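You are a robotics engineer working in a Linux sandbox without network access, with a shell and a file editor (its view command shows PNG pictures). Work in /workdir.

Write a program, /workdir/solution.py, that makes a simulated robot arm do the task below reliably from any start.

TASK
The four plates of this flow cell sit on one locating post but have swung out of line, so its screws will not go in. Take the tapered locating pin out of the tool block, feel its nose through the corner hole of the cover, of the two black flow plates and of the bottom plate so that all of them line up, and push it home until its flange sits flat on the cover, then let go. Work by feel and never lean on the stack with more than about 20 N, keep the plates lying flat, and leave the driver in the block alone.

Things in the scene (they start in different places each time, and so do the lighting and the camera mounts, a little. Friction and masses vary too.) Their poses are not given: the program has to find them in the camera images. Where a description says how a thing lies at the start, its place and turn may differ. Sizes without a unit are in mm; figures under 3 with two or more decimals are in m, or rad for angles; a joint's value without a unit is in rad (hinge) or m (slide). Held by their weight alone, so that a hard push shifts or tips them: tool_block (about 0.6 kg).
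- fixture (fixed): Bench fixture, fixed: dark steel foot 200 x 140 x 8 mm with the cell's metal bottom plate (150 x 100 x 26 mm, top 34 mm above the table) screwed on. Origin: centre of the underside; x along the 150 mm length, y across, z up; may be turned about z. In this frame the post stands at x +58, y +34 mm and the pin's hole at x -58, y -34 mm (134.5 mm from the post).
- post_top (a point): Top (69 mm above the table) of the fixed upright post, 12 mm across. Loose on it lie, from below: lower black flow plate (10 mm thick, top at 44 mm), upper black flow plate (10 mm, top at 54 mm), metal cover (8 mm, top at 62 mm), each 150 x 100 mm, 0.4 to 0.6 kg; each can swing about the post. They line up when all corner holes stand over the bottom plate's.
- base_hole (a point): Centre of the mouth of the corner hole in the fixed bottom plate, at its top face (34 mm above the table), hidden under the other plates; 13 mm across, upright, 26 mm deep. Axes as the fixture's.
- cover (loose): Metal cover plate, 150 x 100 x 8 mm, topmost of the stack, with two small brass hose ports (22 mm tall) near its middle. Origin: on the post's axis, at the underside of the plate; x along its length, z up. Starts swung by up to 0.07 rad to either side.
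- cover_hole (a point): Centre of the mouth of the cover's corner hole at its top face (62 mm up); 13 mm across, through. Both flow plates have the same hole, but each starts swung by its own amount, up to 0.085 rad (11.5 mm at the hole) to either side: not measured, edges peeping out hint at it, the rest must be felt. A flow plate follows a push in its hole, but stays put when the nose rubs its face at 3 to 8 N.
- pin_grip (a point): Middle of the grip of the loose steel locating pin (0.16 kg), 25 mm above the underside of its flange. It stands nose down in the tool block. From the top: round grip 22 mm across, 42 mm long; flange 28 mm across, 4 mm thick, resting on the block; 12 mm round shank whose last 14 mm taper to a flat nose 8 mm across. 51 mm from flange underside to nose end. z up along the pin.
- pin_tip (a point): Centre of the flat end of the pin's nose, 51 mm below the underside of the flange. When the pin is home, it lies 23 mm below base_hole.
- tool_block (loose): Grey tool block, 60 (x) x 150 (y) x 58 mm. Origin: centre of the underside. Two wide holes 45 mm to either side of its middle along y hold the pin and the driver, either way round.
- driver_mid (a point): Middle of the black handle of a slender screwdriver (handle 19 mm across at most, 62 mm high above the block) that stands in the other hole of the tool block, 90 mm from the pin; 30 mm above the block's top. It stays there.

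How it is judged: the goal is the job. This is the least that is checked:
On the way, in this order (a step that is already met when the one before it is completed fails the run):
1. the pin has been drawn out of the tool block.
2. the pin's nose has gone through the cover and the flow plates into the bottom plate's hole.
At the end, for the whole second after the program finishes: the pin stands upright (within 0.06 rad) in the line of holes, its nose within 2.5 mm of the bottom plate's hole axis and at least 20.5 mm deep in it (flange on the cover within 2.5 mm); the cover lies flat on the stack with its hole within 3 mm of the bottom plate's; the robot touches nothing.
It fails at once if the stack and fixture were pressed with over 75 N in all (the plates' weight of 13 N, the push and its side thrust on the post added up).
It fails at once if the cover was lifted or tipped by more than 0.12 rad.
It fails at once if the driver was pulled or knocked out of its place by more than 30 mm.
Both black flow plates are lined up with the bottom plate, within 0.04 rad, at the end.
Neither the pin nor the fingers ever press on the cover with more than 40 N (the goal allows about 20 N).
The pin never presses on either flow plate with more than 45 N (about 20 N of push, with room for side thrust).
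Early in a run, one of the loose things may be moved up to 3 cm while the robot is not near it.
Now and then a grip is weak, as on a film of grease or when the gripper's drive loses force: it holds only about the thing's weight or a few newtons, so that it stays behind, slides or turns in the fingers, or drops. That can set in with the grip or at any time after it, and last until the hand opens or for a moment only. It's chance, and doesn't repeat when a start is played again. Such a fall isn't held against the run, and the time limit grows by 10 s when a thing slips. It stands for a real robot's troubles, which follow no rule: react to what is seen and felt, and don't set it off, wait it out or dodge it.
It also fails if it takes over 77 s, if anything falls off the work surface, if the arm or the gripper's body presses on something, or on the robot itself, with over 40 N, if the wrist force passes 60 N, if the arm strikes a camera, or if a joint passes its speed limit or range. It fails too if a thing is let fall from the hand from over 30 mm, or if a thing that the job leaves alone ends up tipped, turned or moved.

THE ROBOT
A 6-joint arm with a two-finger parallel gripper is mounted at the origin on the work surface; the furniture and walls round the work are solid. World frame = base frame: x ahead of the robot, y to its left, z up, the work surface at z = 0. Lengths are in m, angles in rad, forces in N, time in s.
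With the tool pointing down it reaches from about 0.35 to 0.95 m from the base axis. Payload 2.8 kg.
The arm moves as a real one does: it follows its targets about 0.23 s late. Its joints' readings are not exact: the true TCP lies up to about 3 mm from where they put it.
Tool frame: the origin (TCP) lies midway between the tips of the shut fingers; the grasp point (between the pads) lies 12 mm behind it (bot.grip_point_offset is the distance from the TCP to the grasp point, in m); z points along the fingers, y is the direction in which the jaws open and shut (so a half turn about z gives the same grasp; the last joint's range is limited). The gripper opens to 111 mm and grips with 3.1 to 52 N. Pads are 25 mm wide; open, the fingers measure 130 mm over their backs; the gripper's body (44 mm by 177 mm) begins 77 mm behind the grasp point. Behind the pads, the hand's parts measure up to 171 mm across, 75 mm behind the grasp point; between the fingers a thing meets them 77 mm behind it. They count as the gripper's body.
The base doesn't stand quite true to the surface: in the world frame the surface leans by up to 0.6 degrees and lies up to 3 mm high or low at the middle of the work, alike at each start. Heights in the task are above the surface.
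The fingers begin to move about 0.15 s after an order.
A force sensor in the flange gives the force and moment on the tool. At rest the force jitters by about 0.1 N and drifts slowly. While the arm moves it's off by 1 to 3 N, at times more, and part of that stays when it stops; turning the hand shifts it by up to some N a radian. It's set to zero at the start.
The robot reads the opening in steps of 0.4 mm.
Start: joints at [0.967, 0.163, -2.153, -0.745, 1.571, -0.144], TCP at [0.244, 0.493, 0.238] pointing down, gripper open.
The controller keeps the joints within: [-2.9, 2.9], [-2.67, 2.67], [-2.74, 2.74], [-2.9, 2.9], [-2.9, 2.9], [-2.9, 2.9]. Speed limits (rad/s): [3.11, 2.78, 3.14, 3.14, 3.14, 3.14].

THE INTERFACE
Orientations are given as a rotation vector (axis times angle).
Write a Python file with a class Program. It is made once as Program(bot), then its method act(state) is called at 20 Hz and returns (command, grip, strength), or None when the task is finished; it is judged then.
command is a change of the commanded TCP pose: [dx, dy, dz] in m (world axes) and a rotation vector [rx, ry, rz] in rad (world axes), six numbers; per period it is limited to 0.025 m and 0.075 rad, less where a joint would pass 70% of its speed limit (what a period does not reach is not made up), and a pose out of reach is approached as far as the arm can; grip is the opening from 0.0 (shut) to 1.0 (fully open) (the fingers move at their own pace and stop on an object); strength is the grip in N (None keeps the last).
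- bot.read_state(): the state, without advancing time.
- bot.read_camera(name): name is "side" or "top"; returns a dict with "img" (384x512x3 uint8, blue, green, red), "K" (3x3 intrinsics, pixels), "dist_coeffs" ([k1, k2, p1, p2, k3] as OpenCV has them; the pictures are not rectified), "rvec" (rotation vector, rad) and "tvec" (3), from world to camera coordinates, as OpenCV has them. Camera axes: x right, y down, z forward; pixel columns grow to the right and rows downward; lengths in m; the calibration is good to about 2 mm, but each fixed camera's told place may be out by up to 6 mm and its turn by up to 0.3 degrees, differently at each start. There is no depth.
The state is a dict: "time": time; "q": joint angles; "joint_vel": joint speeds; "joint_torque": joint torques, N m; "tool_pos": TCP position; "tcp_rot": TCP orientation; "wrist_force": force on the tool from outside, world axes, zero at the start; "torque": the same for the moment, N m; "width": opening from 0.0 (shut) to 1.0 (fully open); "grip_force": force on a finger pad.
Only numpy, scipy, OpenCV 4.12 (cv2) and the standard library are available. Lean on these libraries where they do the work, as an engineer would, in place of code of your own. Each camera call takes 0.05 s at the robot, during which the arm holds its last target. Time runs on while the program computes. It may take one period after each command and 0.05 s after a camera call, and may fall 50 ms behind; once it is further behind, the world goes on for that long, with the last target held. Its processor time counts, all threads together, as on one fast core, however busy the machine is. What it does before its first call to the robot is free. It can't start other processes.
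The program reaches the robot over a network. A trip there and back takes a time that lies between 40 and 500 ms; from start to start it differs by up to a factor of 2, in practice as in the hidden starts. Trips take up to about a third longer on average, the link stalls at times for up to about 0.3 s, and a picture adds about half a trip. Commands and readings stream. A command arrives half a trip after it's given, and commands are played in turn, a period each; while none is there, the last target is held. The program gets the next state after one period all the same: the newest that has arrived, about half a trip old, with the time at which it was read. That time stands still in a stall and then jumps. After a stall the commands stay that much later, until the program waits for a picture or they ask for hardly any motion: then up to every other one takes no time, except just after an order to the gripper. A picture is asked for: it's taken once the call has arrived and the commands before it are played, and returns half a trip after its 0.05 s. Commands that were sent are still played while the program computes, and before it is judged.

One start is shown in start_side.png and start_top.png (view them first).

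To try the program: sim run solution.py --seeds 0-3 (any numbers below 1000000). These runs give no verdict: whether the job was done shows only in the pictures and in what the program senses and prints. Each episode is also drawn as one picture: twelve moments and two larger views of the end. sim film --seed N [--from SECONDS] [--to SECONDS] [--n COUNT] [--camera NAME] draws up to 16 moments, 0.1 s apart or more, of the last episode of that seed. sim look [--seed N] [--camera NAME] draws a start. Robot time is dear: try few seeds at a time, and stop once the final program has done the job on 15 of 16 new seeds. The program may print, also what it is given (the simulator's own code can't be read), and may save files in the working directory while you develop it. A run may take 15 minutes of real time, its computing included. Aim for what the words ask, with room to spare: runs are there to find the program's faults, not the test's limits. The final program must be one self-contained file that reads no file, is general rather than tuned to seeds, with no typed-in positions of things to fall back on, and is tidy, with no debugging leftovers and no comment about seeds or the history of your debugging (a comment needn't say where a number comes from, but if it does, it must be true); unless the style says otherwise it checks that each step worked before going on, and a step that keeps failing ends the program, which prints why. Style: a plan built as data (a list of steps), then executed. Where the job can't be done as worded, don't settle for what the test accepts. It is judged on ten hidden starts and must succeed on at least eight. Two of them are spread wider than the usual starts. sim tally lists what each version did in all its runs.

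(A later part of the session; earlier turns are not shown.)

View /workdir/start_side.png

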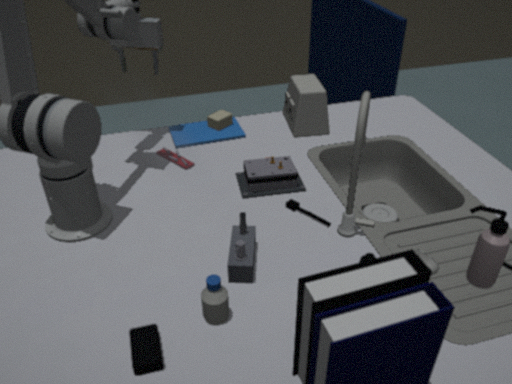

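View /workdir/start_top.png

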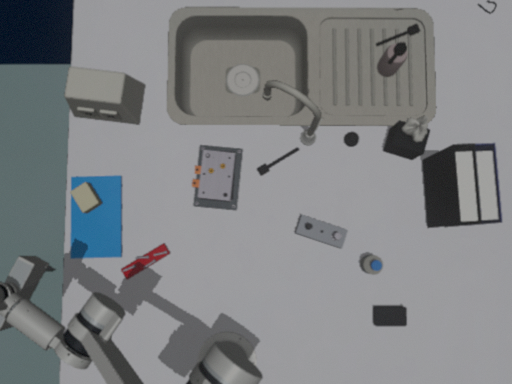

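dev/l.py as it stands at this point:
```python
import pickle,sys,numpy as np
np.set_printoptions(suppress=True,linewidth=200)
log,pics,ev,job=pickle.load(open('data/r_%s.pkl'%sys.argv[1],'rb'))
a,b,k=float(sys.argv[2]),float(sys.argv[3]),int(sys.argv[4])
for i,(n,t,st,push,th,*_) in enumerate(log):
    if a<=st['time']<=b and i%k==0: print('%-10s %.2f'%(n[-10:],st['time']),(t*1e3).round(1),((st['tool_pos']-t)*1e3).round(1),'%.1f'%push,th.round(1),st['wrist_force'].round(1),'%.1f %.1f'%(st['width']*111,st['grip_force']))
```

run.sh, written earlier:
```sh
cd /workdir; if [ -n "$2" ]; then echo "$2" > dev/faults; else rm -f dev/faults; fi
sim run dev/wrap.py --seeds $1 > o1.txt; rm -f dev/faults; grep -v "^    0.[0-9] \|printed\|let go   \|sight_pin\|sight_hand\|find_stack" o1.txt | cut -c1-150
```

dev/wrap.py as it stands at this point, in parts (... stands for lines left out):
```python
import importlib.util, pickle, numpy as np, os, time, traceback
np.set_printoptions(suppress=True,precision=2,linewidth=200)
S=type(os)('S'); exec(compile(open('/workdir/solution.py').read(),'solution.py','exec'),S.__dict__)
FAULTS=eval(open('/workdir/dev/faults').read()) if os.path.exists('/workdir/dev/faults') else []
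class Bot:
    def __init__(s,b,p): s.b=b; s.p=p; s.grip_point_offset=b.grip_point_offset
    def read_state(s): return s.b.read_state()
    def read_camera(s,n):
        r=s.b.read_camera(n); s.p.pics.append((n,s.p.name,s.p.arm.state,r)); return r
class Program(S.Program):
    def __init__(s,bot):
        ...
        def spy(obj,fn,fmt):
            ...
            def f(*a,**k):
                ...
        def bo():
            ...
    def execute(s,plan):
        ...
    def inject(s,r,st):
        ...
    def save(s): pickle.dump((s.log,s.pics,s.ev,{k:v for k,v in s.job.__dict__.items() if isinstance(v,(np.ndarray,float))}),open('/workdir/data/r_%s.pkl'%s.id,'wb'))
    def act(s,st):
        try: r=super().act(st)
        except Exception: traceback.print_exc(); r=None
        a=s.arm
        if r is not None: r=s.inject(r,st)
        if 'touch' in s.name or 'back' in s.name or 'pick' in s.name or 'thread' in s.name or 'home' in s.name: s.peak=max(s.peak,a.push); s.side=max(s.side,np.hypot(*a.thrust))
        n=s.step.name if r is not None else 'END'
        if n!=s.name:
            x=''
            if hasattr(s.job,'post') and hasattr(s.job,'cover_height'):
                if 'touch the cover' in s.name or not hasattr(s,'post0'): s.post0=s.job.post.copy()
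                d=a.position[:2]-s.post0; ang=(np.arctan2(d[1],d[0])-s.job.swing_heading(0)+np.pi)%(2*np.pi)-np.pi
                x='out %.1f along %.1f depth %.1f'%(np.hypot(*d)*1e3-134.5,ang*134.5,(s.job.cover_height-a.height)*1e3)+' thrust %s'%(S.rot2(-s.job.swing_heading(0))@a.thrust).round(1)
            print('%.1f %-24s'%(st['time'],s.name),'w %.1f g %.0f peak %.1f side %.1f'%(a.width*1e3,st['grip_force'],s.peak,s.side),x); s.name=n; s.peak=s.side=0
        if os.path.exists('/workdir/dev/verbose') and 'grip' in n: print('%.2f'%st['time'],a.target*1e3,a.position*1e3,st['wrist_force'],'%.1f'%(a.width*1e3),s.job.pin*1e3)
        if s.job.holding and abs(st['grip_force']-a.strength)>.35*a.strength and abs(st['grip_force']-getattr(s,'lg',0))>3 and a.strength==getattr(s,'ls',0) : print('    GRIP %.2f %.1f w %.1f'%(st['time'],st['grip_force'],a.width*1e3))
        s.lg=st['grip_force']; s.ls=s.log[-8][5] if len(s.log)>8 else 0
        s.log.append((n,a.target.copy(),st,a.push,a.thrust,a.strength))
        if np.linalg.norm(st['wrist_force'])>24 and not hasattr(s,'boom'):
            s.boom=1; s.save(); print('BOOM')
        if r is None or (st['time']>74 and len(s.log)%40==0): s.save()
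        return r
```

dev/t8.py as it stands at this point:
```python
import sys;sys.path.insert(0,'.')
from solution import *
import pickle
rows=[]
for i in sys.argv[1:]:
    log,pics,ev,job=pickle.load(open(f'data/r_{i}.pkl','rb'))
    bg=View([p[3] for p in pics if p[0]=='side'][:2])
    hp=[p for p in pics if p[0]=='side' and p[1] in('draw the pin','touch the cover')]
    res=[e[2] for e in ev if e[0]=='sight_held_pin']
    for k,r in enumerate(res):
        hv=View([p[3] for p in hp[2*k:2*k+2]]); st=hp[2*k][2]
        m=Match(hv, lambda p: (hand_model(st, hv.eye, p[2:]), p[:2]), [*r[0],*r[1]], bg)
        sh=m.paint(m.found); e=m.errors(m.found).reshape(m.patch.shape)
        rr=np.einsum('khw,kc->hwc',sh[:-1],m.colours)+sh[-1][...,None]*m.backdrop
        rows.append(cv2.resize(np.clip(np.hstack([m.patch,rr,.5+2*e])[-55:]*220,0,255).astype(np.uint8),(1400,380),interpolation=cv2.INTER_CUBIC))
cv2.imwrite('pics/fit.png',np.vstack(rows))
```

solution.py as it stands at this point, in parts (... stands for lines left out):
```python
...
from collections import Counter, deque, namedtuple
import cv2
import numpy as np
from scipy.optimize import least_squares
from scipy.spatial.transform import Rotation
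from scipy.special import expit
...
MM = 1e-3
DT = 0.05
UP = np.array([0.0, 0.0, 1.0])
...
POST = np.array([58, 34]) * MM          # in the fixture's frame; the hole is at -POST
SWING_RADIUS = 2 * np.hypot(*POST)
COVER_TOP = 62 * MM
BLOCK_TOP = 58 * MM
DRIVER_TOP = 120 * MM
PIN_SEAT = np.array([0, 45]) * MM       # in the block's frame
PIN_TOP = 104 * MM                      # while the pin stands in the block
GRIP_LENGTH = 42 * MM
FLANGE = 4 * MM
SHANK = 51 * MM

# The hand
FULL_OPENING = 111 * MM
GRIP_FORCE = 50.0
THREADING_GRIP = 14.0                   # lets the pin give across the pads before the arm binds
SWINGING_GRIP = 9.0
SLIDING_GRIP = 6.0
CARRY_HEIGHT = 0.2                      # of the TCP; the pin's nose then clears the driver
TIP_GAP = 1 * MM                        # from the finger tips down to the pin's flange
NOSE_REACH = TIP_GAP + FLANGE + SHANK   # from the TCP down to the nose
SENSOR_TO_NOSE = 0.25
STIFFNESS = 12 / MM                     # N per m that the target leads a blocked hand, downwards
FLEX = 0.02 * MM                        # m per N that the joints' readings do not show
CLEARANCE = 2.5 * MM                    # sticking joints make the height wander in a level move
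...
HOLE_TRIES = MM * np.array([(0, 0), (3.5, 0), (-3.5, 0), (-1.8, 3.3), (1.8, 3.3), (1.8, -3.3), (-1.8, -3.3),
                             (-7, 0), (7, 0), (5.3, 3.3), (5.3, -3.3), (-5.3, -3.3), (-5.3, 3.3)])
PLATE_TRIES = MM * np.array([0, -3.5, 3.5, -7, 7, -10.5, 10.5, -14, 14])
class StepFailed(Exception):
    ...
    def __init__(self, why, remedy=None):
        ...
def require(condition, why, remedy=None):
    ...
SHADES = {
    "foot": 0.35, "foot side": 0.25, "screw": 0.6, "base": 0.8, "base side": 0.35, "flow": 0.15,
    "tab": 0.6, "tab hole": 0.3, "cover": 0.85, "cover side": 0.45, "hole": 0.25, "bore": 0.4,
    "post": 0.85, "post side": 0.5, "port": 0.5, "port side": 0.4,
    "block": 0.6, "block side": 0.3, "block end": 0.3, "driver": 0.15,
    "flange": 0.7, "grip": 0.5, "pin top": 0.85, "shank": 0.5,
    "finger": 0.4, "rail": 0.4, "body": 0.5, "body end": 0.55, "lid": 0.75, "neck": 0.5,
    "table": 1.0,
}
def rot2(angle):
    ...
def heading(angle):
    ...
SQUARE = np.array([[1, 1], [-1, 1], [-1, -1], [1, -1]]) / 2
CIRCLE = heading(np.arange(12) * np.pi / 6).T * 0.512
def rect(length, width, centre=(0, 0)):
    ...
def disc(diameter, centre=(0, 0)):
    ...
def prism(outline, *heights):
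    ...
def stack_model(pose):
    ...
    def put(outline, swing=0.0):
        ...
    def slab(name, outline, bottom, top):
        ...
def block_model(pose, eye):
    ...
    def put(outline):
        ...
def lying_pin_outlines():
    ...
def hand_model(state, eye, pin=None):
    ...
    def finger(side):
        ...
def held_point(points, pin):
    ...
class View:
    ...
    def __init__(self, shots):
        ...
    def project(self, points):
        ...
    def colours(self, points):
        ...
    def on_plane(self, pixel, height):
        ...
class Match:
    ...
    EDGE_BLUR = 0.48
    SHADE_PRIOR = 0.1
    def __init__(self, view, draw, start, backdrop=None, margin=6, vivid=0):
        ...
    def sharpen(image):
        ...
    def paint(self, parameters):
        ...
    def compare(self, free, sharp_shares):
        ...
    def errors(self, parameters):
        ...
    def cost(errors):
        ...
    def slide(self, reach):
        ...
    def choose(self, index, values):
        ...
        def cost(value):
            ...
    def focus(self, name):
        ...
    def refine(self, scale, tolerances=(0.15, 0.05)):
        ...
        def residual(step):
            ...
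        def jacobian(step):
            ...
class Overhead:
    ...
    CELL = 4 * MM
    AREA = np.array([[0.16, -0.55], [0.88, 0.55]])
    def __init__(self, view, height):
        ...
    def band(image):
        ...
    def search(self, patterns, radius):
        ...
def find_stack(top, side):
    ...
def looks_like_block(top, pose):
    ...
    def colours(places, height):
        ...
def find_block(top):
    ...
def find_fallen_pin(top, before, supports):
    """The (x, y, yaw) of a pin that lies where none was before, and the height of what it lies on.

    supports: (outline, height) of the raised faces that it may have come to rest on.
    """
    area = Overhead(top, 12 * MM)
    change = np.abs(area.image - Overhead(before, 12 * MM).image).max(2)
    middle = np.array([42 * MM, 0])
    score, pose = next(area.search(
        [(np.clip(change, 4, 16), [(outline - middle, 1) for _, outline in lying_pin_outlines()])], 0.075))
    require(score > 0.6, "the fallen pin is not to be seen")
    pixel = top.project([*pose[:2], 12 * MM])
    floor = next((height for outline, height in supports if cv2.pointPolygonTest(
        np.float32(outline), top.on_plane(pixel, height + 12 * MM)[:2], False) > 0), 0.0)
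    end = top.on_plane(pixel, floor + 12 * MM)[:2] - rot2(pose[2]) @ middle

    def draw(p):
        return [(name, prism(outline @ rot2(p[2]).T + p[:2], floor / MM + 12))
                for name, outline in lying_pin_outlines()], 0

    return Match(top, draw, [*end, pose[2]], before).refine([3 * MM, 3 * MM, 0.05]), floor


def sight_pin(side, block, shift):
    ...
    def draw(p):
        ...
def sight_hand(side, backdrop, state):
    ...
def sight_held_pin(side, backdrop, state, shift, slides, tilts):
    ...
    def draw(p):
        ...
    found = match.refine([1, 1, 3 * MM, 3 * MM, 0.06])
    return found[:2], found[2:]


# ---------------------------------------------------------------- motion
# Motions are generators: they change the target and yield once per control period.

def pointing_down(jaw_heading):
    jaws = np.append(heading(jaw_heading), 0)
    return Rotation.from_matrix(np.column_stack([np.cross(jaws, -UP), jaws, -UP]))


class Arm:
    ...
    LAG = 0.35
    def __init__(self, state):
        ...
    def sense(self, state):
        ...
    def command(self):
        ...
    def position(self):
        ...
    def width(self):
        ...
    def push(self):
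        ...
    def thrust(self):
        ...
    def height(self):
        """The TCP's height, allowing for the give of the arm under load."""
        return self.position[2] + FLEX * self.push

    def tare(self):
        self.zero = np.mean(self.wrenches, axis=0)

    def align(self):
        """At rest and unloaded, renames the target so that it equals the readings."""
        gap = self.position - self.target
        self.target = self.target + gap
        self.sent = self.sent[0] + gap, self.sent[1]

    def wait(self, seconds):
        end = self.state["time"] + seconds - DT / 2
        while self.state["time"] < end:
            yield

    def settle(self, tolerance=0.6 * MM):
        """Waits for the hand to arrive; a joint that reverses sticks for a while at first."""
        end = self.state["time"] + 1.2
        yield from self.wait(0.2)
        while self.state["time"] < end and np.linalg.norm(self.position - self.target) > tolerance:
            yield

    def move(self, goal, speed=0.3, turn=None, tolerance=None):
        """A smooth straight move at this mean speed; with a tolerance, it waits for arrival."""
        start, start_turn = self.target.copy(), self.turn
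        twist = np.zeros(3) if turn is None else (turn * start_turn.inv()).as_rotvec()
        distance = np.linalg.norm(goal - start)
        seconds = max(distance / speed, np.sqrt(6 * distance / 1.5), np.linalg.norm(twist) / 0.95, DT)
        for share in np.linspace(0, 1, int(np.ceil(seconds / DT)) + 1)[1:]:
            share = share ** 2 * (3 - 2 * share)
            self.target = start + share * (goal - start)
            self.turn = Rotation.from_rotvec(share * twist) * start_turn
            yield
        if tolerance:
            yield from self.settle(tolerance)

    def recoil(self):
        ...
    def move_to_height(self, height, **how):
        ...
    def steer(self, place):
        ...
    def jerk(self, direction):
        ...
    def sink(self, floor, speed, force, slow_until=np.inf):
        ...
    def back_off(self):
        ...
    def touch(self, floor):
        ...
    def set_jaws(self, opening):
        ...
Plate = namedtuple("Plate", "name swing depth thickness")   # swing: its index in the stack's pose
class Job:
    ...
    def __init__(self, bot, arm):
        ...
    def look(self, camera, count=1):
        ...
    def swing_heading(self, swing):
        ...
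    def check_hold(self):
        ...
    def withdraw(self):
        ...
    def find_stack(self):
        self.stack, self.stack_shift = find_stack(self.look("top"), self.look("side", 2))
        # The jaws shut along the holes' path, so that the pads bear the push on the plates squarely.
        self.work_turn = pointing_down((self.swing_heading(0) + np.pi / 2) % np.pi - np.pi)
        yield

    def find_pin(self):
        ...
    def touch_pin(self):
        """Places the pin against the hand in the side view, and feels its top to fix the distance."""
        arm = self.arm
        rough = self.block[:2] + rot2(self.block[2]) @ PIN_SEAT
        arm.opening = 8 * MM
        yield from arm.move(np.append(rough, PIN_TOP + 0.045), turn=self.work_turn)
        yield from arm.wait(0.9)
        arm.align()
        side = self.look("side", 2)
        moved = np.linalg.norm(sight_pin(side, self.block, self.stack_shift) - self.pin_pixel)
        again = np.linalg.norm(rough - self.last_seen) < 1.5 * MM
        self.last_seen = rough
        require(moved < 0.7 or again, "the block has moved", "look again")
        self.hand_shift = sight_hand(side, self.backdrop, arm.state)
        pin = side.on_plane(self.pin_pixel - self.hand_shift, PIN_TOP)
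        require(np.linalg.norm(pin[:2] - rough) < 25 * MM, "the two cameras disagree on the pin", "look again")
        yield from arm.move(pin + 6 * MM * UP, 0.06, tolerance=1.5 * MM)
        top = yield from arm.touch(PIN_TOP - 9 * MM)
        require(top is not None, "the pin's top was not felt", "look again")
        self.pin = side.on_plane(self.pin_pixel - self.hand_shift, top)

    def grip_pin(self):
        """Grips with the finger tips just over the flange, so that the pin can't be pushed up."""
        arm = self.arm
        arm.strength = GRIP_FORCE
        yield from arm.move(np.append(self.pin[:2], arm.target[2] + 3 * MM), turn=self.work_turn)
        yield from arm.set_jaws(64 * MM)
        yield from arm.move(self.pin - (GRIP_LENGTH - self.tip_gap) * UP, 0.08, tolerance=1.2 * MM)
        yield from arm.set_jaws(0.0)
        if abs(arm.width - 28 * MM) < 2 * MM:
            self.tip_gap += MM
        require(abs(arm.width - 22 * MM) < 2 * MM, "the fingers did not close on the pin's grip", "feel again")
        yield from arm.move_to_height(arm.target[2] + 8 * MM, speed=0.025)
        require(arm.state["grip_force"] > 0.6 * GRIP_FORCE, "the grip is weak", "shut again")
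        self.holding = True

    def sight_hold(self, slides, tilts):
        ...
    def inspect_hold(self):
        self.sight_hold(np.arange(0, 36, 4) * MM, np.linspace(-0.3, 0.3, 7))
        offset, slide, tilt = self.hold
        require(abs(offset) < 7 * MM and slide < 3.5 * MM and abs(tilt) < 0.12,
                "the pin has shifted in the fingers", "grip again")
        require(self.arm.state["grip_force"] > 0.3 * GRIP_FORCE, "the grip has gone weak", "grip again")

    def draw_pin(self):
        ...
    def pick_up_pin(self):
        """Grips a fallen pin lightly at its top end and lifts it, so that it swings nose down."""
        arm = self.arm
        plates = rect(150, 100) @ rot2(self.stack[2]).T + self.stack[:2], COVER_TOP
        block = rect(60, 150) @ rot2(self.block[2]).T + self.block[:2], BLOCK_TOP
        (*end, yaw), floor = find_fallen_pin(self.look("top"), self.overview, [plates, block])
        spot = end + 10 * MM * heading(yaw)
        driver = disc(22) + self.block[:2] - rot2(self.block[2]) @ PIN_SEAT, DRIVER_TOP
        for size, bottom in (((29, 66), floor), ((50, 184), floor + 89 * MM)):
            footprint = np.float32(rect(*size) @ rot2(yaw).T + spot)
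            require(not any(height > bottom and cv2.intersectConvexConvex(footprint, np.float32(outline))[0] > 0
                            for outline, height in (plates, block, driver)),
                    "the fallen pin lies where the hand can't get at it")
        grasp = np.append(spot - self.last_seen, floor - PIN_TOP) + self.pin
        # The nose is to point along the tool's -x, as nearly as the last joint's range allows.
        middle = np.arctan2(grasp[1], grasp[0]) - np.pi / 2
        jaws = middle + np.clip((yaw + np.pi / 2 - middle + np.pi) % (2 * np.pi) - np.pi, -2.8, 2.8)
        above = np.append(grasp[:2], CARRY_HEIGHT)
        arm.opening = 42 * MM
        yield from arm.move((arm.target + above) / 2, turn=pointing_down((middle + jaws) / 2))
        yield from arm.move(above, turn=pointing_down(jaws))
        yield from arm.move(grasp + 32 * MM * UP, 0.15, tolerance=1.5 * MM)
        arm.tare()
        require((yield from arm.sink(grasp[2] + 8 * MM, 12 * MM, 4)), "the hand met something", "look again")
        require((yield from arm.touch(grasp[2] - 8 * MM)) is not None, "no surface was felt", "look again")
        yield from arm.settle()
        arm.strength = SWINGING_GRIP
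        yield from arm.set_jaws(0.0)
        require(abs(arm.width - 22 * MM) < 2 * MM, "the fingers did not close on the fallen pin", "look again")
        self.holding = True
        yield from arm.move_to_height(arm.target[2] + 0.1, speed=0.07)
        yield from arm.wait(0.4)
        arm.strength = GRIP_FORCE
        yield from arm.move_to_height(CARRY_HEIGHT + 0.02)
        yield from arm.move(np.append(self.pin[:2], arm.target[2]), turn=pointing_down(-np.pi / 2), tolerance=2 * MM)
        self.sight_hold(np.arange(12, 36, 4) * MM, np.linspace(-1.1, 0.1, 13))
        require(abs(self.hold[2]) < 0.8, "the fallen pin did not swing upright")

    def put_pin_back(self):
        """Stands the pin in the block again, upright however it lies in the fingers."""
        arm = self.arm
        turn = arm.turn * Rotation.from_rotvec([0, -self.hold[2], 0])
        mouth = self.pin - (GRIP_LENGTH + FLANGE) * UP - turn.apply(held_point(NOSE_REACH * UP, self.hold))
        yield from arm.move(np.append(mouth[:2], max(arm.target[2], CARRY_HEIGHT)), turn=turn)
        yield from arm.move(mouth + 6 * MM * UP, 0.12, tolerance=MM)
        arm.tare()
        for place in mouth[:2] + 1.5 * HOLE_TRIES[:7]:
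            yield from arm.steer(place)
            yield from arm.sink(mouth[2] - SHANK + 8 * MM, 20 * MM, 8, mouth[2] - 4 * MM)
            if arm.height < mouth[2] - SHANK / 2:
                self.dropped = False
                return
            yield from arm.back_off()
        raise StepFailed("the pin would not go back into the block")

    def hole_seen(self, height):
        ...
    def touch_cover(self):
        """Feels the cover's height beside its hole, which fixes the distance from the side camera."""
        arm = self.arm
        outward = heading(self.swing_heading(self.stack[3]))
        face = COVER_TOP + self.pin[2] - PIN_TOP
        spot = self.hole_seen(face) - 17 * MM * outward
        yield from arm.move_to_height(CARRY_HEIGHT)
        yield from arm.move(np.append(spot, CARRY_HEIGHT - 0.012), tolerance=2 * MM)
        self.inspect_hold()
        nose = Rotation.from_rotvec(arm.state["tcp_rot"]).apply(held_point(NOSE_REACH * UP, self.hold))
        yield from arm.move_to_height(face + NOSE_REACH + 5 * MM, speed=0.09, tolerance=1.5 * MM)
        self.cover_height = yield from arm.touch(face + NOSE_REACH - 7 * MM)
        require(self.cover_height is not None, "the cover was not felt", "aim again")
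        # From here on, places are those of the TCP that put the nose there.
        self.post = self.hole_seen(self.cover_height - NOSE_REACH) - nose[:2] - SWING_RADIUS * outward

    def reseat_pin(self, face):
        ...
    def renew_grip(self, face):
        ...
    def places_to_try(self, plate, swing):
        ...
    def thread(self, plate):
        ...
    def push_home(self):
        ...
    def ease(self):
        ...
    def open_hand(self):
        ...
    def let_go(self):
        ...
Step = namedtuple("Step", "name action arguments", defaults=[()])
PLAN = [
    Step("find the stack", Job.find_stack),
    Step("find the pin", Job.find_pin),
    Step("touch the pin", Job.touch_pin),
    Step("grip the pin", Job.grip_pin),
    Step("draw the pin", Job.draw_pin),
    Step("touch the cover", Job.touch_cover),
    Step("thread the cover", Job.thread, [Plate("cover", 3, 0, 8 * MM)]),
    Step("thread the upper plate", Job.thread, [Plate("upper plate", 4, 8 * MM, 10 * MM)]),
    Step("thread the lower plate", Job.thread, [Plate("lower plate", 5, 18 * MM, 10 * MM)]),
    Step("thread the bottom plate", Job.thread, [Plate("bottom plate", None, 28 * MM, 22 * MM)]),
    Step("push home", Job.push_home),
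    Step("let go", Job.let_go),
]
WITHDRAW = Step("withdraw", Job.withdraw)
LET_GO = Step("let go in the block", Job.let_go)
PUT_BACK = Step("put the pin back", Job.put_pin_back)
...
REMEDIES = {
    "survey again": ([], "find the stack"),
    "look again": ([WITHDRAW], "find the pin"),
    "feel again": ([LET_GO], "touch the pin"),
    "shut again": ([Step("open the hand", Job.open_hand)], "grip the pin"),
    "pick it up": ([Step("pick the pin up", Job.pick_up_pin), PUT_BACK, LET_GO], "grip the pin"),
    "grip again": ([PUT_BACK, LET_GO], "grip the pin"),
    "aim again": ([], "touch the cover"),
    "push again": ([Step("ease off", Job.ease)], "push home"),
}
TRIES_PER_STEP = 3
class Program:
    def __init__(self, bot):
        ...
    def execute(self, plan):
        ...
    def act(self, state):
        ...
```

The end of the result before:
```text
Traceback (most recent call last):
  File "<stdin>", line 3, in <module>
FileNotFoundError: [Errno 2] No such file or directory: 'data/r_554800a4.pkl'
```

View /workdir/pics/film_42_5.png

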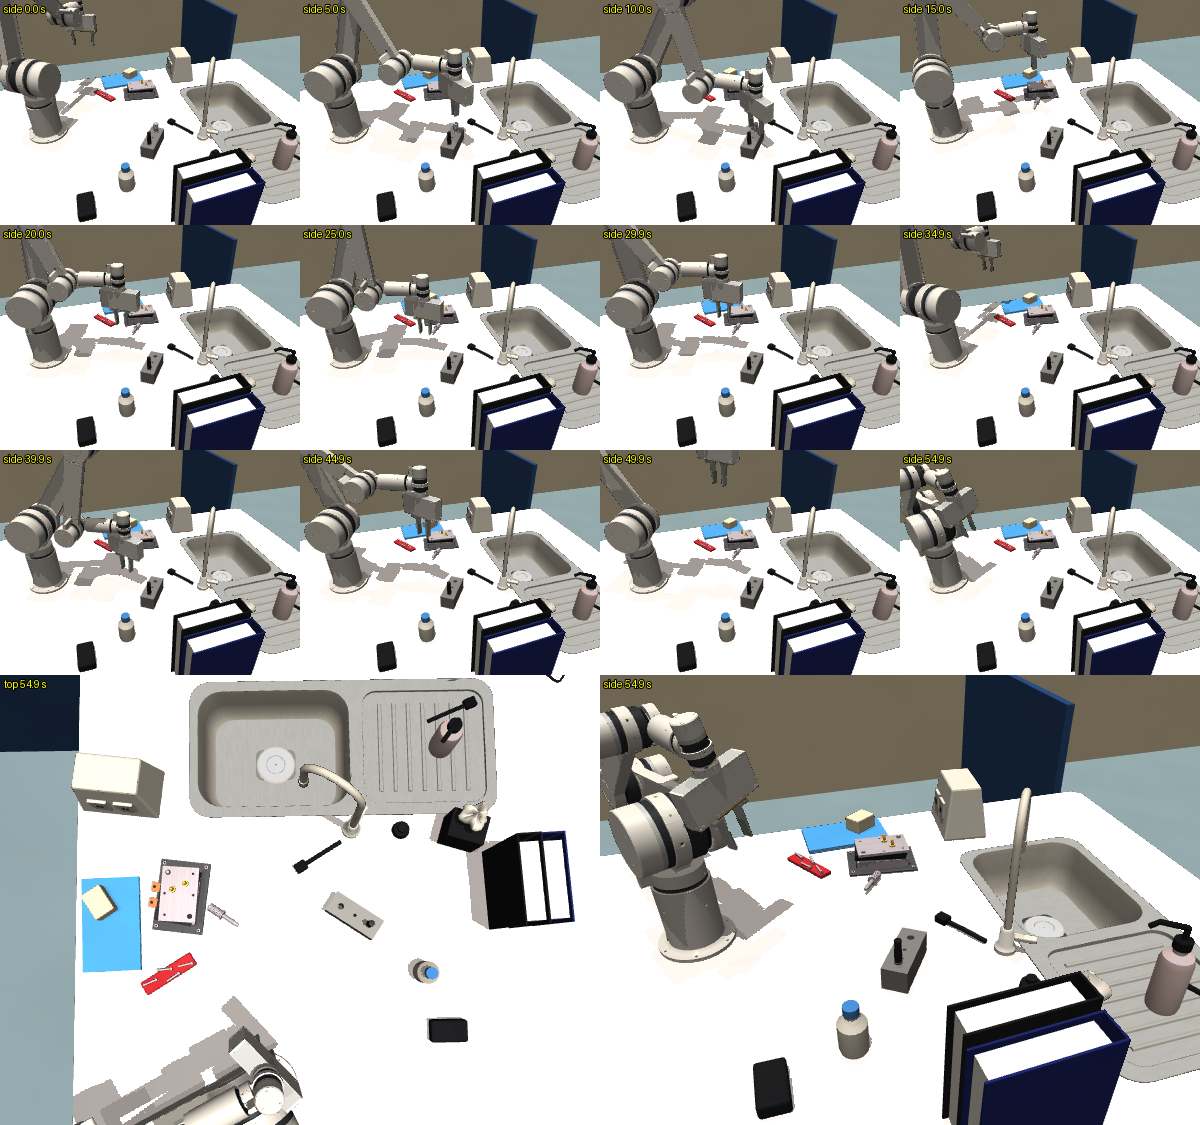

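```bash
cd /workdir; python3 - <<'E'
import pickle,numpy as np,glob
from scipy.optimize import least_squares
Q=[];P=[]
for f in glob.glob('data/r_*.pkl'):
    log=pickle.load(open(f,'rb'))[0]
    for l in log[::10]:
        if abs(l[2]['q'][4]-1.571)<.01: Q.append(l[2]['q']);P.append(l[2]['tool_pos'])
Q=np.array(Q);P=np.array(P)
r=P[:,0]*np.cos(Q[:,0])+P[:,1]*np.sin(Q[:,0]); s=-P[:,0]*np.sin(Q[:,0])+P[:,1]*np.cos(Q[:,0]); print(s.mean(),s.std(),Q[:,2].min())
print(np.linalg.lstsq(np.c_[Q[:,1:3],np.ones(len(Q))],Q[:,3],rcond=None)[0])
B=lambda a,b:np.c_[np.sin(a),np.cos(a),np.sin(a-b),np.cos(a-b),np.ones_like(a)]
cr=np.linalg.lstsq(B(Q[:,1],Q[:,2]),r,rcond=None)[0];cz=np.linalg.lstsq(B(Q[:,1],Q[:,2]),P[:,2],rcond=None)[0];print(cr.round(3),cz.round(3),(B(Q[:,1],Q[:,2])@cr-r).std())
a=np.linspace(-.3,.9,13);print(np.c_[np.hypot(B(a,a*0-2.74)@cr,s.mean()),B(a,a*0-2.74)@cz].round(3))
E
```

```text
0.0792753749863982 0.00022808417971662787 -2.7388761011384988
[-0.9982848   1.00836855  1.58954277]
[ 0.414  0.001  0.349 -0.002  0.218] [-0.002  0.417 -0.001  0.349  0.064] 0.0009667616382749706
[[0.333 0.196]
 [0.345 0.185]
 [0.356 0.173]
 [0.366 0.16 ]
 [0.374 0.146]
 [0.381 0.131]
 [0.387 0.115]
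 [0.391 0.099]
 [0.393 0.082]
 [0.394 0.066]
 [0.393 0.049]
 [0.39  0.032]
 [0.386 0.016]]
```

```bash
cd /workdir; python3 - <<'E'
s=open('solution.py').read()
def between(a,b,new):
    global s
    i=s.index(a); j=s.index(b,i) if b else len(s); s=s[:i]+new+s[j:]
def rep(a,b):
    global s
    assert a in s,a; s=s.replace(a,b)
rep("np.clip(change, 4, 16)","np.minimum(change, 16)")
between("    def align(self):","    def wait(",'''    def align(self):
        """At rest and unloaded, renames the target so that it equals the readings."""
        self.target = self.position
        turn = Rotation.from_rotvec(self.state["tcp_rot"])
        if (turn * self.turn.inv()).magnitude() > 0.03:
            self.turn = turn
        self.sent = self.target.copy(), self.turn

''')
rep('''> tolerance:
            yield

''','''> tolerance:
            yield
        if np.linalg.norm(self.position - self.target) > 15 * MM:
            self.align()
            raise StepFailed("the arm did not get where it was sent")

''')
between('        """A smooth straight move',"        if tolerance:",'''        """A smooth move round the base at this mean speed; with a tolerance, it waits for arrival."""
        start, goal = (np.array([np.hypot(*p[:2]), np.arctan2(p[1], p[0]), p[2]]) for p in (self.target, goal))
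        start_turn = self.turn
        twist = np.zeros(3) if turn is None else (turn * start_turn.inv()).as_rotvec()
        distance = np.linalg.norm((goal - start) * (1, max(start[0], goal[0]), 1))
        seconds = max(distance / speed, np.sqrt(6 * distance / 1.5), np.linalg.norm(twist) / 0.95, DT)
        for share in np.linspace(0, 1, int(np.ceil(seconds / DT)) + 1)[1:]:
            share = share ** 2 * (3 - 2 * share)
            radius, bearing, height = start + share * (goal - start)
            self.target = np.append(radius * heading(bearing), height)
            self.turn = Rotation.from_rotvec(share * twist) * start_turn
            yield
''')
between("def pointing_down","class Arm",'''def pointing_down(jaw_heading, lean=0.0):
    """The hand's turn; lean tips it about the line in which the jaws shut."""
    jaws = np.append(heading(jaw_heading), 0)
    upright = Rotation.from_matrix(np.column_stack([np.cross(jaws, -UP), jaws, -UP]))
    return upright * Rotation.from_rotvec([0, -lean, 0])


''')
rep("self.work_turn = pointing_down((self.swing_heading(0) + np.pi / 2) % np.pi - np.pi)","self.jaw_heading = (self.swing_heading(0) + np.pi / 2) % np.pi - np.pi")
rep('''        arm.opening = 8 * MM
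        yield from arm.move(np.append(rough, PIN_TOP + 0.045), turn=self.work_turn)
''','''        # Close to the base, the elbow can only fold far enough if the wrist leans outward.
        self.lean = np.clip((INNER_REACH + 15 * MM - np.linalg.norm(rough)) / SENSOR_TO_NOSE, 0, 0.25)
        jaws = np.arctan2(rough[1], rough[0]) - np.pi / 2 if self.lean else self.jaw_heading
        self.grip_turn = pointing_down(jaws, self.lean)
        self.rise = 11 * MM * np.tan(self.lean)
        arm.opening = 8 * MM
        yield from arm.move(np.append(rough, PIN_TOP + 0.045), turn=self.grip_turn)
''')
rep("arm.move(pin + 6 * MM * UP,","arm.move(pin + (6 * MM + self.rise) * UP,")
rep("self.pin_pixel - self.hand_shift, top)","self.pin_pixel - self.hand_shift, top - self.rise)")
rep("arm.target[2] + 3 * MM), turn=self.work_turn)","arm.target[2] + 3 * MM), turn=self.grip_turn)")
rep("(GRIP_LENGTH - self.tip_gap) * UP","(GRIP_LENGTH - self.tip_gap - self.rise) * UP")
rep("np.linspace(-0.3, 0.3, 7))","self.lean + np.linspace(-0.3, 0.3, 7))"); rep("slide < 3.5 * MM and abs(tilt) < 0.12","slide < 3.5 * MM + self.rise and abs(tilt - self.lean) < 0.12")
rep("arm.turn * Rotation.from_rotvec([0, -self.hold[2], 0])","pointing_down(np.arctan2(*arm.turn.apply([0, 1, 0])[1::-1]), self.hold[2])")
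rep("        yield from arm.move(np.append(spot, CARRY_HEIGHT - 0.012), tolerance=2 * MM)\n","""        yield from arm.move(np.append(spot, CARRY_HEIGHT - 0.012), turn=pointing_down(self.jaw_heading, self.lean),
                            tolerance=2 * MM)
""")
rep("        spot = self.hole_seen(face)","        reach = NOSE_REACH + self.rise + self.tip_gap - TIP_GAP\n        spot = self.hole_seen(face)")
rep("face + NOSE_REACH + 5","face + reach + 5"); rep("face + NOSE_REACH - 7","face + reach - 7"); rep("self.cover_height - NOSE_REACH)","self.cover_height - reach)")
rep("        # The nose is to point","        require(np.linalg.norm(grasp[:2]) > INNER_REACH, \"the fallen pin lies too close to the base\")\n        # The nose is to point")
rep("CARRY_HEIGHT = 0.2 ","INNER_REACH = 0.395                     # least distance from the base axis, upright and low down\nCARRY_HEIGHT = 0.2 ")
open('solution.py','w').write(s)
s=open('dev/wrap.py').read()
rep("if r is None or (st['time']>74","if r is None or (n!=getattr(s,'ln',n) and 'pick' in getattr(s,'ln',n)) or (st['time']>74")
rep("        return r\n"+"","        return r\n") 
s=s.rstrip()
assert s.endswith("return r"); s=s[:-8]+"s.ln=n; return r\n"
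rep("class Bot:","if os.path.exists('/workdir/dev/lean'): S.INNER_REACH=float(open('/workdir/dev/lean').read())\nclass Bot:")
open('dev/wrap.py','w').write(s)
E
OMP_NUM_THREADS=1 python3 - <<'E'
from solution import *
import pickle
for i in('c9bbf0e4','28d56849'):
    log,pics,ev,job=pickle.load(open(f'data/r_{i}.pkl','rb'))
    T=[View([p[3]]) for p in pics if p[0]=='top']
    o=Overhead.search
    def se(s,*a):
        g=o(s,*a); r=[next(g) for _ in range(4)]; print([(round(a,2),b.round(2)) for a,b in r]); yield r[0]
    Overhead.search=se
    p,f=find_fallen_pin(T[-1],T[1],[]); Overhead.search=o
    print(p,(T[0].project([*p[:2],.012])[0]-(120,80))*3+1)
E
```

```text
[(0.73, array([ 0.6 , -0.2 , -2.49])), (0.58, array([ 0.59, -0.21,  0.52])), (0.45, array([ 0.24,  0.01, -1.96])), (0.44, array([ 0.71, -0.37,  1.57]))]
[ 0.63331777 -0.17815411 -2.51859954] [482.60361865 219.6941836 ]
[(0.92, array([ 0.48,  0.1 , -1.96])), (0.65, array([0.48, 0.09, 1.18])), (0.51, array([ 0.45, -0.22,  0.92])), (0.5, array([0.49, 0.13, 1.31]))]
[ 0.49284635  0.14090517 -1.93361798] [180.08711438 362.81682697]
```

```bash
cd /workdir; bash dev/run.sh 5 "[('touch the cover',0.9,'open',.2)]"; bash dev/run.sh 7 "[('touch the cover',0.8,'open',.2)]"
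```

```text
seed 5: ran (34.42 s, 0.55 s of it while the program computed)
  peaks (forces smoothed over 0.04 s; joint_speed as a share of its limit): {'wrist_N': 21.0, 'joint_speed': 0.43}
    id e00d890e
    FAULT ('touch the cover', 0.9, 'open', 0.2)
        find_block [ 461.7  -253.48   -0.62]
    1.1 find the pin             w 111.0 g 0 peak 0.0 side 0.0 
    8.5 touch the pin            w 8.0 g 0 peak 7.9 side 1.7 
    11.8 grip the pin             w 21.2 g 50 peak 0.0 side 0.0 
        sight_held_pin (array([-1.28, -0.55]), array([-0.27, -0.85,  0.13]))
    13.6 draw the pin             w 21.2 g 50 peak 0.0 side 0.0 
        GRIP 14.69 25.8 w 21.2
        GRIP 14.74 0.0 w 23.9
    'touch the cover': the pin has slipped out of the fingers; will look again.
    15.0 touch the cover          w 17.6 g 0 peak 0.0 side 0.6 
        find_block None
    'find the pin': no pin is to be seen in the block; will pick it up.
        find_fallen_pin (array([ 0.56,  0.14, -1.73]), 0.0)
    17.3 withdraw                 w 0.4 g 0 peak 0.0 side 0.0 
        sight_held_pin (array([-1.58, -0.27]), array([  -5.13,   14.94, -114.67]))
    Stopped at 'pick the pin up': the fallen pin did not swing upright.
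    32.8 pick the pin up          w 21.2 g 50 peak 17.3 side 11.0 
seed 5 drawn, picture: /workdir/pics/film_43_5.png
1 run
seed 7: ran (56.6 s, 0.42 s of it while the program computed)
  peaks (forces smoothed over 0.04 s; joint_speed as a share of its limit): {'wrist_N': 9.78, 'joint_speed': 0.32}
    id 6823e6e3
    FAULT ('touch the cover', 0.8, 'open', 0.2)
        find_block [ 396.58 -288.22   -2.83]
    8.6 touch the pin            w 8.0 g 0 peak 9.0 side 2.4 
    12.1 grip the pin             w 21.2 g 50 peak 0.0 side 0.0 
        sight_held_pin (array([-2.06,  0.1 ]), array([ 1.04, -1.44, -1.22]))
    13.9 draw the pin             w 21.2 g 50 peak 0.0 side 0.0 
        GRIP 14.93 25.8 w 21.2
        GRIP 14.98 0.0 w 23.9
    'touch the cover': the pin has slipped out of the fingers; will look again.
    15.3 touch the cover          w 5.6 g 0 peak 1.9 side 0.5 
        find_block [ 383.18 -242.39    0.28]
    18.1 withdraw                 w 0.4 g 0 peak 0.0 side 0.0 
    18.6 find the pin             w 0.4 g 0 peak 0.0 side 0.0 
    'touch the pin': the pin's top was not felt; will look again.
    27.8 touch the pin            w 8.0 g 0 peak 1.7 side 0.5 
        find_block [ 383.23 -242.48    0.28]
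    31.8 withdraw                 w 8.0 g 0 peak 0.0 side 0.0 
    32.3 find the pin             w 8.0 g 0 peak 0.0 side 0.0 
    'touch the pin': the pin's top was not felt; will look again.
    41.4 touch the pin            w 8.0 g 0 peak 2.8 side 0.5 
        find_block [ 383.27 -242.57    0.28]
    45.6 withdraw                 w 8.0 g 0 peak 0.0 side 0.0 
    46.2 find the pin             w 8.0 g 0 peak 0.0 side 0.0 
    Stopped at 'touch the pin': the pin's top was not felt.
    55.3 touch the pin            w 8.0 g 0 peak 4.3 side 0.4 
seed 7 drawn, picture: /workdir/pics/film_44_7.png
1 run
```

```bash
cd /workdir; python3 dev/l.py e00d890e 17 33 5; sim film --seed 5 --from 22 --to 33 --n 12 --camera side
```

View /workdir/pics/film_43_5.png

View /workdir/pics/film_44_7.png

```text
withdraw   17.04 [243.8 492.5 237.8] [ 10.8 -10.2  -5.5] 0.2 [-0.6  0. ] [0.5 0.2 0.8] 0.4 0.0
the pin up 17.29 [245.2 491.5 237.7] [-0.4 -0.7 -1.3] -0.4 [-0.5 -0. ] [ 0.7 -0.2  0.2] 0.4 0.0
the pin up 17.85 [282.7 461.3 234.1] [-38.6  30.9   3.8] -1.8 [-0.6  0.1] [-0.6 -0.4 -1.1] 4.0 0.0
the pin up 18.10 [340.5 401.6 227.7] [-68.3  69.5   8.5] -0.4 [-0.7  0.1] [1.1 1.4 0.2] 33.1 0.0
the pin up 18.35 [384.9 338.6 221.6] [-58.8  80.9   9. ] 0.2 [-0.5  0.1] [-0.2  1.9  0.8] 41.9 0.0
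the pin up 18.60 [401.2 309.1 218.9] [-27.2  48.6   5.7] -1.0 [-0.3 -0.1] [ 3.2 -0.1 -0.3] 41.9 0.0
the pin up 18.85 [427.5 288.8 216.2] [-29.7  29.7   5. ] -0.7 [-0.2 -0.1] [ 1.7  0.2 -0. ] 41.9 0.0
the pin up 19.09 [482.6 235.8 210.1] [-66.3  60.1   9.2] -2.0 [-0.6  0. ] [ 0.3  0.3 -1.3] 41.9 0.0
the pin up 19.35 [533.2 169.4 203.8] [-67.4  80.8   9.5] -0.8 [-0.4  0.2] [ 1.3  1.4 -0.1] 41.9 0.0
the pin up 19.60 [557.8 127.2 200.1] [-40.5  60.8   6.5] -1.5 [-0.4 -0.1] [ 0.6  0.7 -0.9] 41.9 0.0
the pin up 19.85 [558.6 125.7 186.5] [-11.   13.7  15.1] -0.2 [-0.7 -0.3] [0.4 0.1 0.4] 41.9 0.0
the pin up 20.10 [558.6 125.7 142.7] [-0.2  2.1 51.4] -0.4 [-0.8 -0.2] [-1.8 -1.6  0.3] 41.9 0.0
the pin up 20.35 [558.6 125.7  88.6] [ 4.2  1.1 69.9] -0.6 [-0.8 -0.3] [ 0.9 -2.1 -0. ] 41.9 0.0
the pin up 20.60 [558.6 125.7  44.9] [ 4.5  0.9 61.4] -0.2 [-1.  -0.4] [-0.6 -0.5  0.5] 41.9 0.0
the pin up 20.85 [558.6 125.7  31.3] [ 3.5  0.8 27. ] 0.3 [-1.  -0.3] [ 0.4 -0.7  1. ] 41.9 0.0
the pin up 21.10 [558.6 125.7  31.3] [1.7 0.4 4.1] 0.0 [-0.7 -0.2] [-0.1 -0.8  0.7] 41.9 0.0
the pin up 21.35 [558.6 125.7  31.3] [1.2 0.  2.2] 0.3 [-0.8 -0.3] [ 0.2 -0.5  1. ] 41.9 0.0
the pin up 21.60 [558.6 125.7  29.5] [ 0.3 -0.2  2.3] 0.2 [-0.  -0.1] [-0.3 -1.2  0.9] 41.9 0.0
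the pin up 21.85 [558.6 125.7  26.5] [-0.  -0.   3.7] -0.6 [-0.   0.1] [ 0.1 -0.6  0.2] 41.9 0.0
the pin up 22.10 [558.6 125.7  23.5] [-0.7 -0.1  3.3] -0.4 [-0. -0.] [ 0.2 -1.   0.4] 41.9 0.0
the pin up 22.35 [558.6 125.7  20.5] [-1.3 -0.1  3.1] 0.1 [-0.1  0. ] [-0.1 -0.5  0.9] 41.9 0.0
the pin up 22.60 [558.6 125.7  17.5] [-1.9 -0.2  2.8] 0.0 [-0.3  0.1] [-1.  -1.   0.8] 41.9 0.0
the pin up 22.85 [558.6 125.7  14.5] [-1.  -0.1  3.2] -0.5 [-0.   0.1] [-0.7 -0.6  0.2] 41.9 0.0
the pin up 23.10 [558.6 125.7  11.5] [-0.3 -0.   3.6] -1.4 [-0.1  0. ] [-0.4 -1.1 -0.6] 41.9 0.0
the pin up 23.35 [558.6 125.7   8.5] [-0.1 -0.   3.6] -0.1 [-0.2  0.1] [-1.  -1.   0.7] 41.9 0.0
the pin up 23.60 [558.6 125.7   7.3] [-0.  -0.   1.9] -0.6 [-0.1 -0. ] [-1.5 -1.4  0.2] 41.9 0.0
the pin up 23.84 [558.6 125.7   6.7] [-0.2 -0.   0.6] 0.2 [ 0.1 -0.2] [-0.8 -2.   0.1] 41.9 0.0
the pin up 24.10 [558.6 125.7   5.7] [ 0.1 -0.   1.3] 0.1 [ 0.  -0.1] [-1.  -2.   0.1] 41.9 0.0
the pin up 24.35 [558.6 125.7   4.7] [-0.1 -0.   1.2] 0.3 [-0.1 -0.1] [-1.2 -1.6  0.3] 41.9 0.0
the pin up 24.60 [558.6 125.7   3.7] [-0.  -0.   1.2] -0.1 [-0.  0.] [-1.2 -1.3 -0.1] 41.9 0.0
the pin up 24.85 [558.6 125.7   2.7] [-0.  -0.   1.2] -0.2 [0.1 0. ] [-0.2 -1.6 -0.2] 41.9 0.0
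the pin up 25.10 [558.6 125.7   1.7] [-0.  -0.   1.2] -0.1 [0.2 0. ] [-0.2 -1.5 -0.1] 41.9 0.0
the pin up 25.35 [558.6 125.7   0.7] [-0.  -0.   1.2] -0.3 [0.1 0. ] [-0.4 -1.  -0.3] 41.9 0.0
the pin up 25.60 [558.6 125.7  -0.3] [-0.  -0.   1.2] 0.2 [-0.  0.] [-0.7 -1.3  0.2] 41.9 0.0
the pin up 25.85 [558.6 125.7  -1.3] [-0.  -0.   1.2] 0.4 [-0.1  0.1] [-0.7 -1.   0.4] 41.9 0.0
the pin up 26.10 [558.6 125.7  -2.3] [-0.  -0.   1.2] 0.5 [0.1 0. ] [-0.5 -1.   0.5] 41.9 0.0
the pin up 26.35 [558.6 125.7   4.3] [ 0.  -0.  -6.2] 9.7 [-5.8 -0.7] [-7.6 -1.5  9.7] 41.9 4.8
the pin up 26.60 [558.6 125.7   0.8] [ 0.3  0.  -2.4] -0.3 [0.  0.1] [-0.5 -0.7 -0.3] 41.9 0.0
the pin up 26.85 [558.6 125.7   0.8] [ 0.9  0.  -0. ] -0.0 [-0.1  0.2] [-0.9 -0.2 -0. ] 41.9 0.0
the pin up 27.10 [558.6 125.7   0.8] [ 0.6  0.  -0.3] 0.2 [0.1 0.2] [-0.7 -0.8  0.2] 41.9 0.0
the pin up 27.35 [558.6 125.7   0.8] [1.  0.1 0.6] 0.1 [-0.1  0.1] [-1.1 -0.9  0. ] 41.9 0.0
the pin up 27.60 [558.6 125.7   0.8] [1.  0.1 0.6] 0.2 [-0.1  0.1] [-1.  -0.9  0.2] 41.9 0.0
the pin up 27.85 [558.6 125.7   0.8] [0.9 0.1 0.6] 0.1 [-0.1  0.1] [-1.2 -1.   0.1] 41.9 0.0
the pin up 28.10 [558.6 125.7   0.8] [ 0.1 -0.   0.2] 0.0 [-0.  0.] [-0.9 -1.1 -0. ] 41.9 0.0
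the pin up 28.35 [558.6 125.7   0.8] [ 0.  -0.   0.1] -0.3 [0.2 0.1] [-0.9 -1.  -0.3] 22.0 9.0
the pin up 28.60 [558.6 125.7   8.6] [ 0.  -0.  -7.7] -0.6 [0.1 0.1] [-1.1 -0.9 -0.6] 22.0 9.0
the pin up 28.85 [558.6 125.7  28.2] [ -0.8  -0.1 -22.3] -2.2 [0.2 0.1] [-0.1 -1.  -2.2] 22.0 9.0
the pin up 29.10 [558.6 125.7  53.3] [  0.   -0.  -29.5] -3.1 [0.1 0.3] [-0.5 -1.1 -3.1] 22.0 9.0
the pin up 29.34 [558.6 125.7  77.8] [  0.3   0.  -30.8] -1.4 [-0.   0.2] [-1.6 -1.1 -1.4] 22.0 9.0
the pin up 29.60 [558.6 125.7  95.6] [  0.3   0.  -23.2] -1.1 [0.1 0.4] [-0.1 -1.1 -1.1] 22.0 9.0
the pin up 29.85 [558.6 125.7 100.8] [ -1.1  -0.1 -10. ] -1.3 [-0.1  0.2] [-1.3 -1.7 -1.3] 22.0 9.0
the pin up 30.10 [558.6 125.7 100.8] [-2.3 -0.2 -2.7] -1.0 [0.2 0.3] [-0.3 -0.2 -1. ] 22.0 9.0
the pin up 30.35 [558.6 125.7 114.8] [ -1.1  -0.1 -15.4] -1.7 [0.2 0.4] [-0.5 -0.1 -1.7] 21.2 50.0
the pin up 30.60 [558.6 125.7 173.1] [ -1.7  -0.2 -64.8] -0.9 [0.1 0.3] [-0.4 -0.1 -0.9] 21.2 50.0
the pin up 30.85 [558.6 125.7 218.3] [  0.2  -0.  -60.6] -1.0 [0.2 0.1] [ 0.2 -1.4 -1. ] 21.2 50.0
the pin up 31.10 [560.4 108.  220. ] [ -0.4  17.8 -10.8] -1.1 [0.1 0.2] [-1.2 -1.2 -1.1] 21.2 50.0
the pin up 31.35 [562.5  47.  220. ] [-2.4 65.4 -1.8] -1.3 [0.2 0.8] [ 1.3  0.  -1.3] 21.2 50.0
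the pin up 31.60 [554.5 -36.8 220. ] [11.9 98.1  2.2] -2.3 [0.4 0.6] [-1.6 -0.1 -2.3] 21.2 50.0
the pin up 31.85 [ 533.  -120.8  220. ] [ 27.  104.1   1. ] 0.1 [0.8 0.5] [1.8 0.4 0.1] 21.2 50.0
the pin up 32.10 [ 506.1 -185.4  220. ] [35.1 84.8  0.4] -3.1 [1.2 0.3] [ 1.5 -0.7 -3.2] 21.2 50.0
the pin up 32.35 [ 489.7 -216.1  220. ] [25.6 45.9  0.5] -1.6 [ 1.2 -0.1] [ 4.5  0.3 -1.6] 21.2 50.0
the pin up 32.60 [ 489.1 -217.   220. ] [6.4 7.6 0.7] -1.2 [ 1.3 -0.3] [ 4.3 -1.9 -1.2] 21.2 50.0
picture: /workdir/pics/part_2_5.png
```

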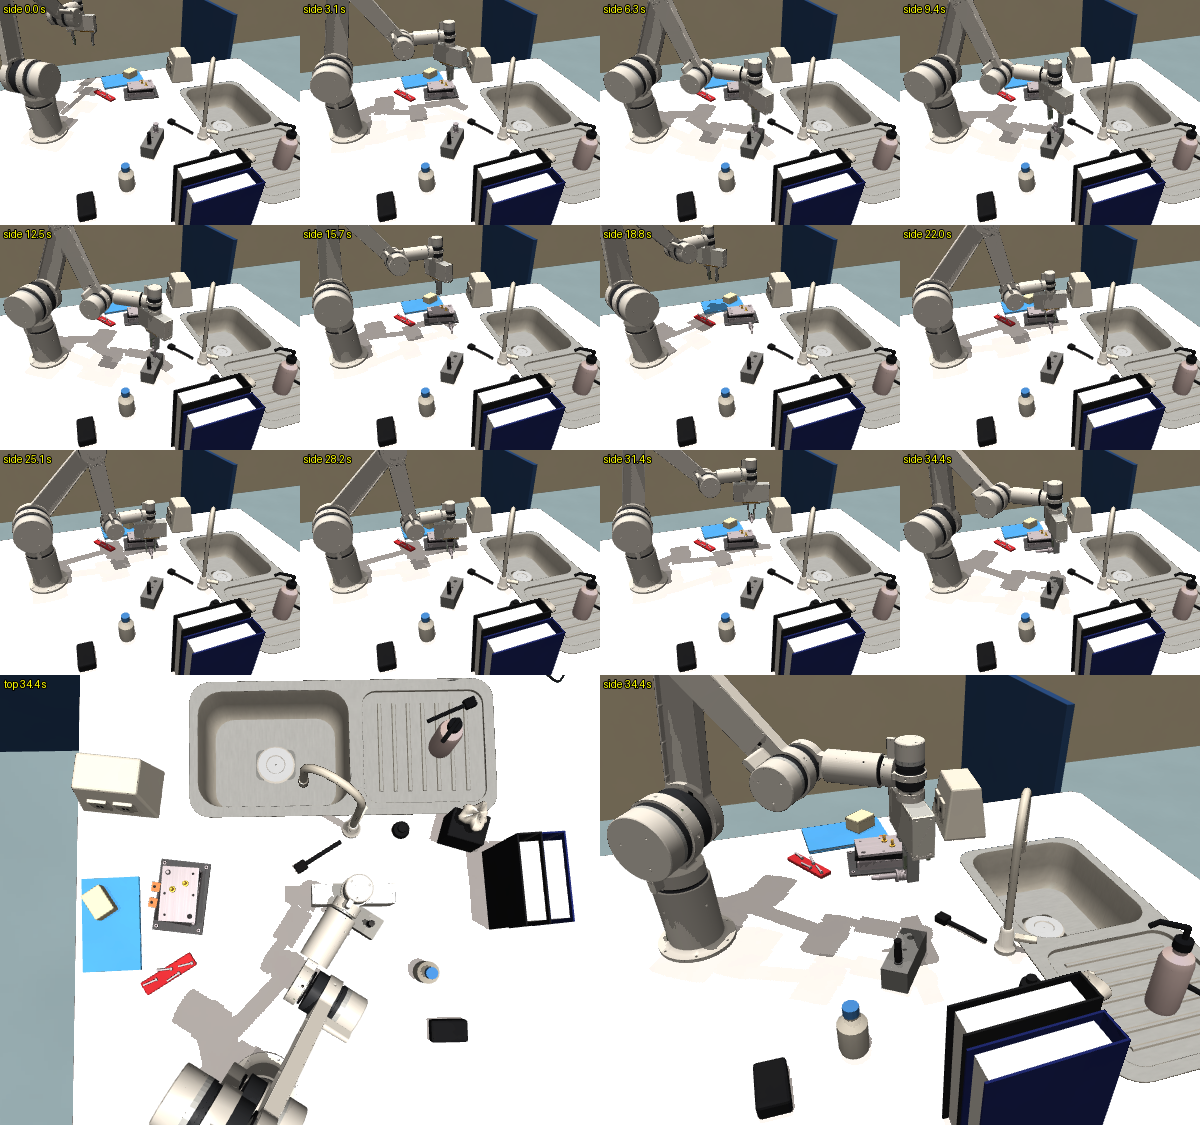

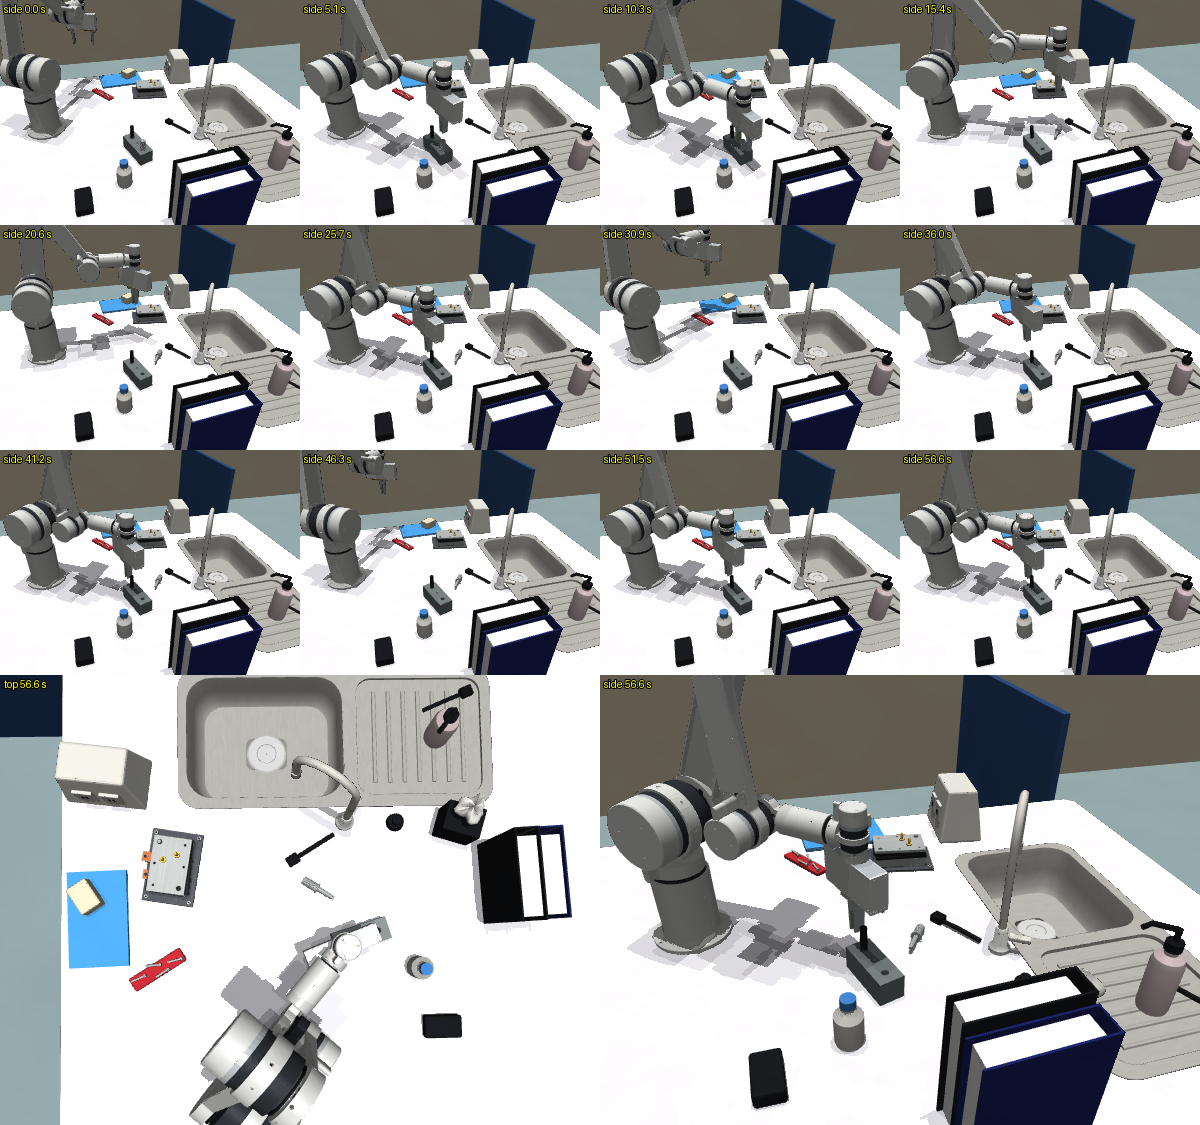

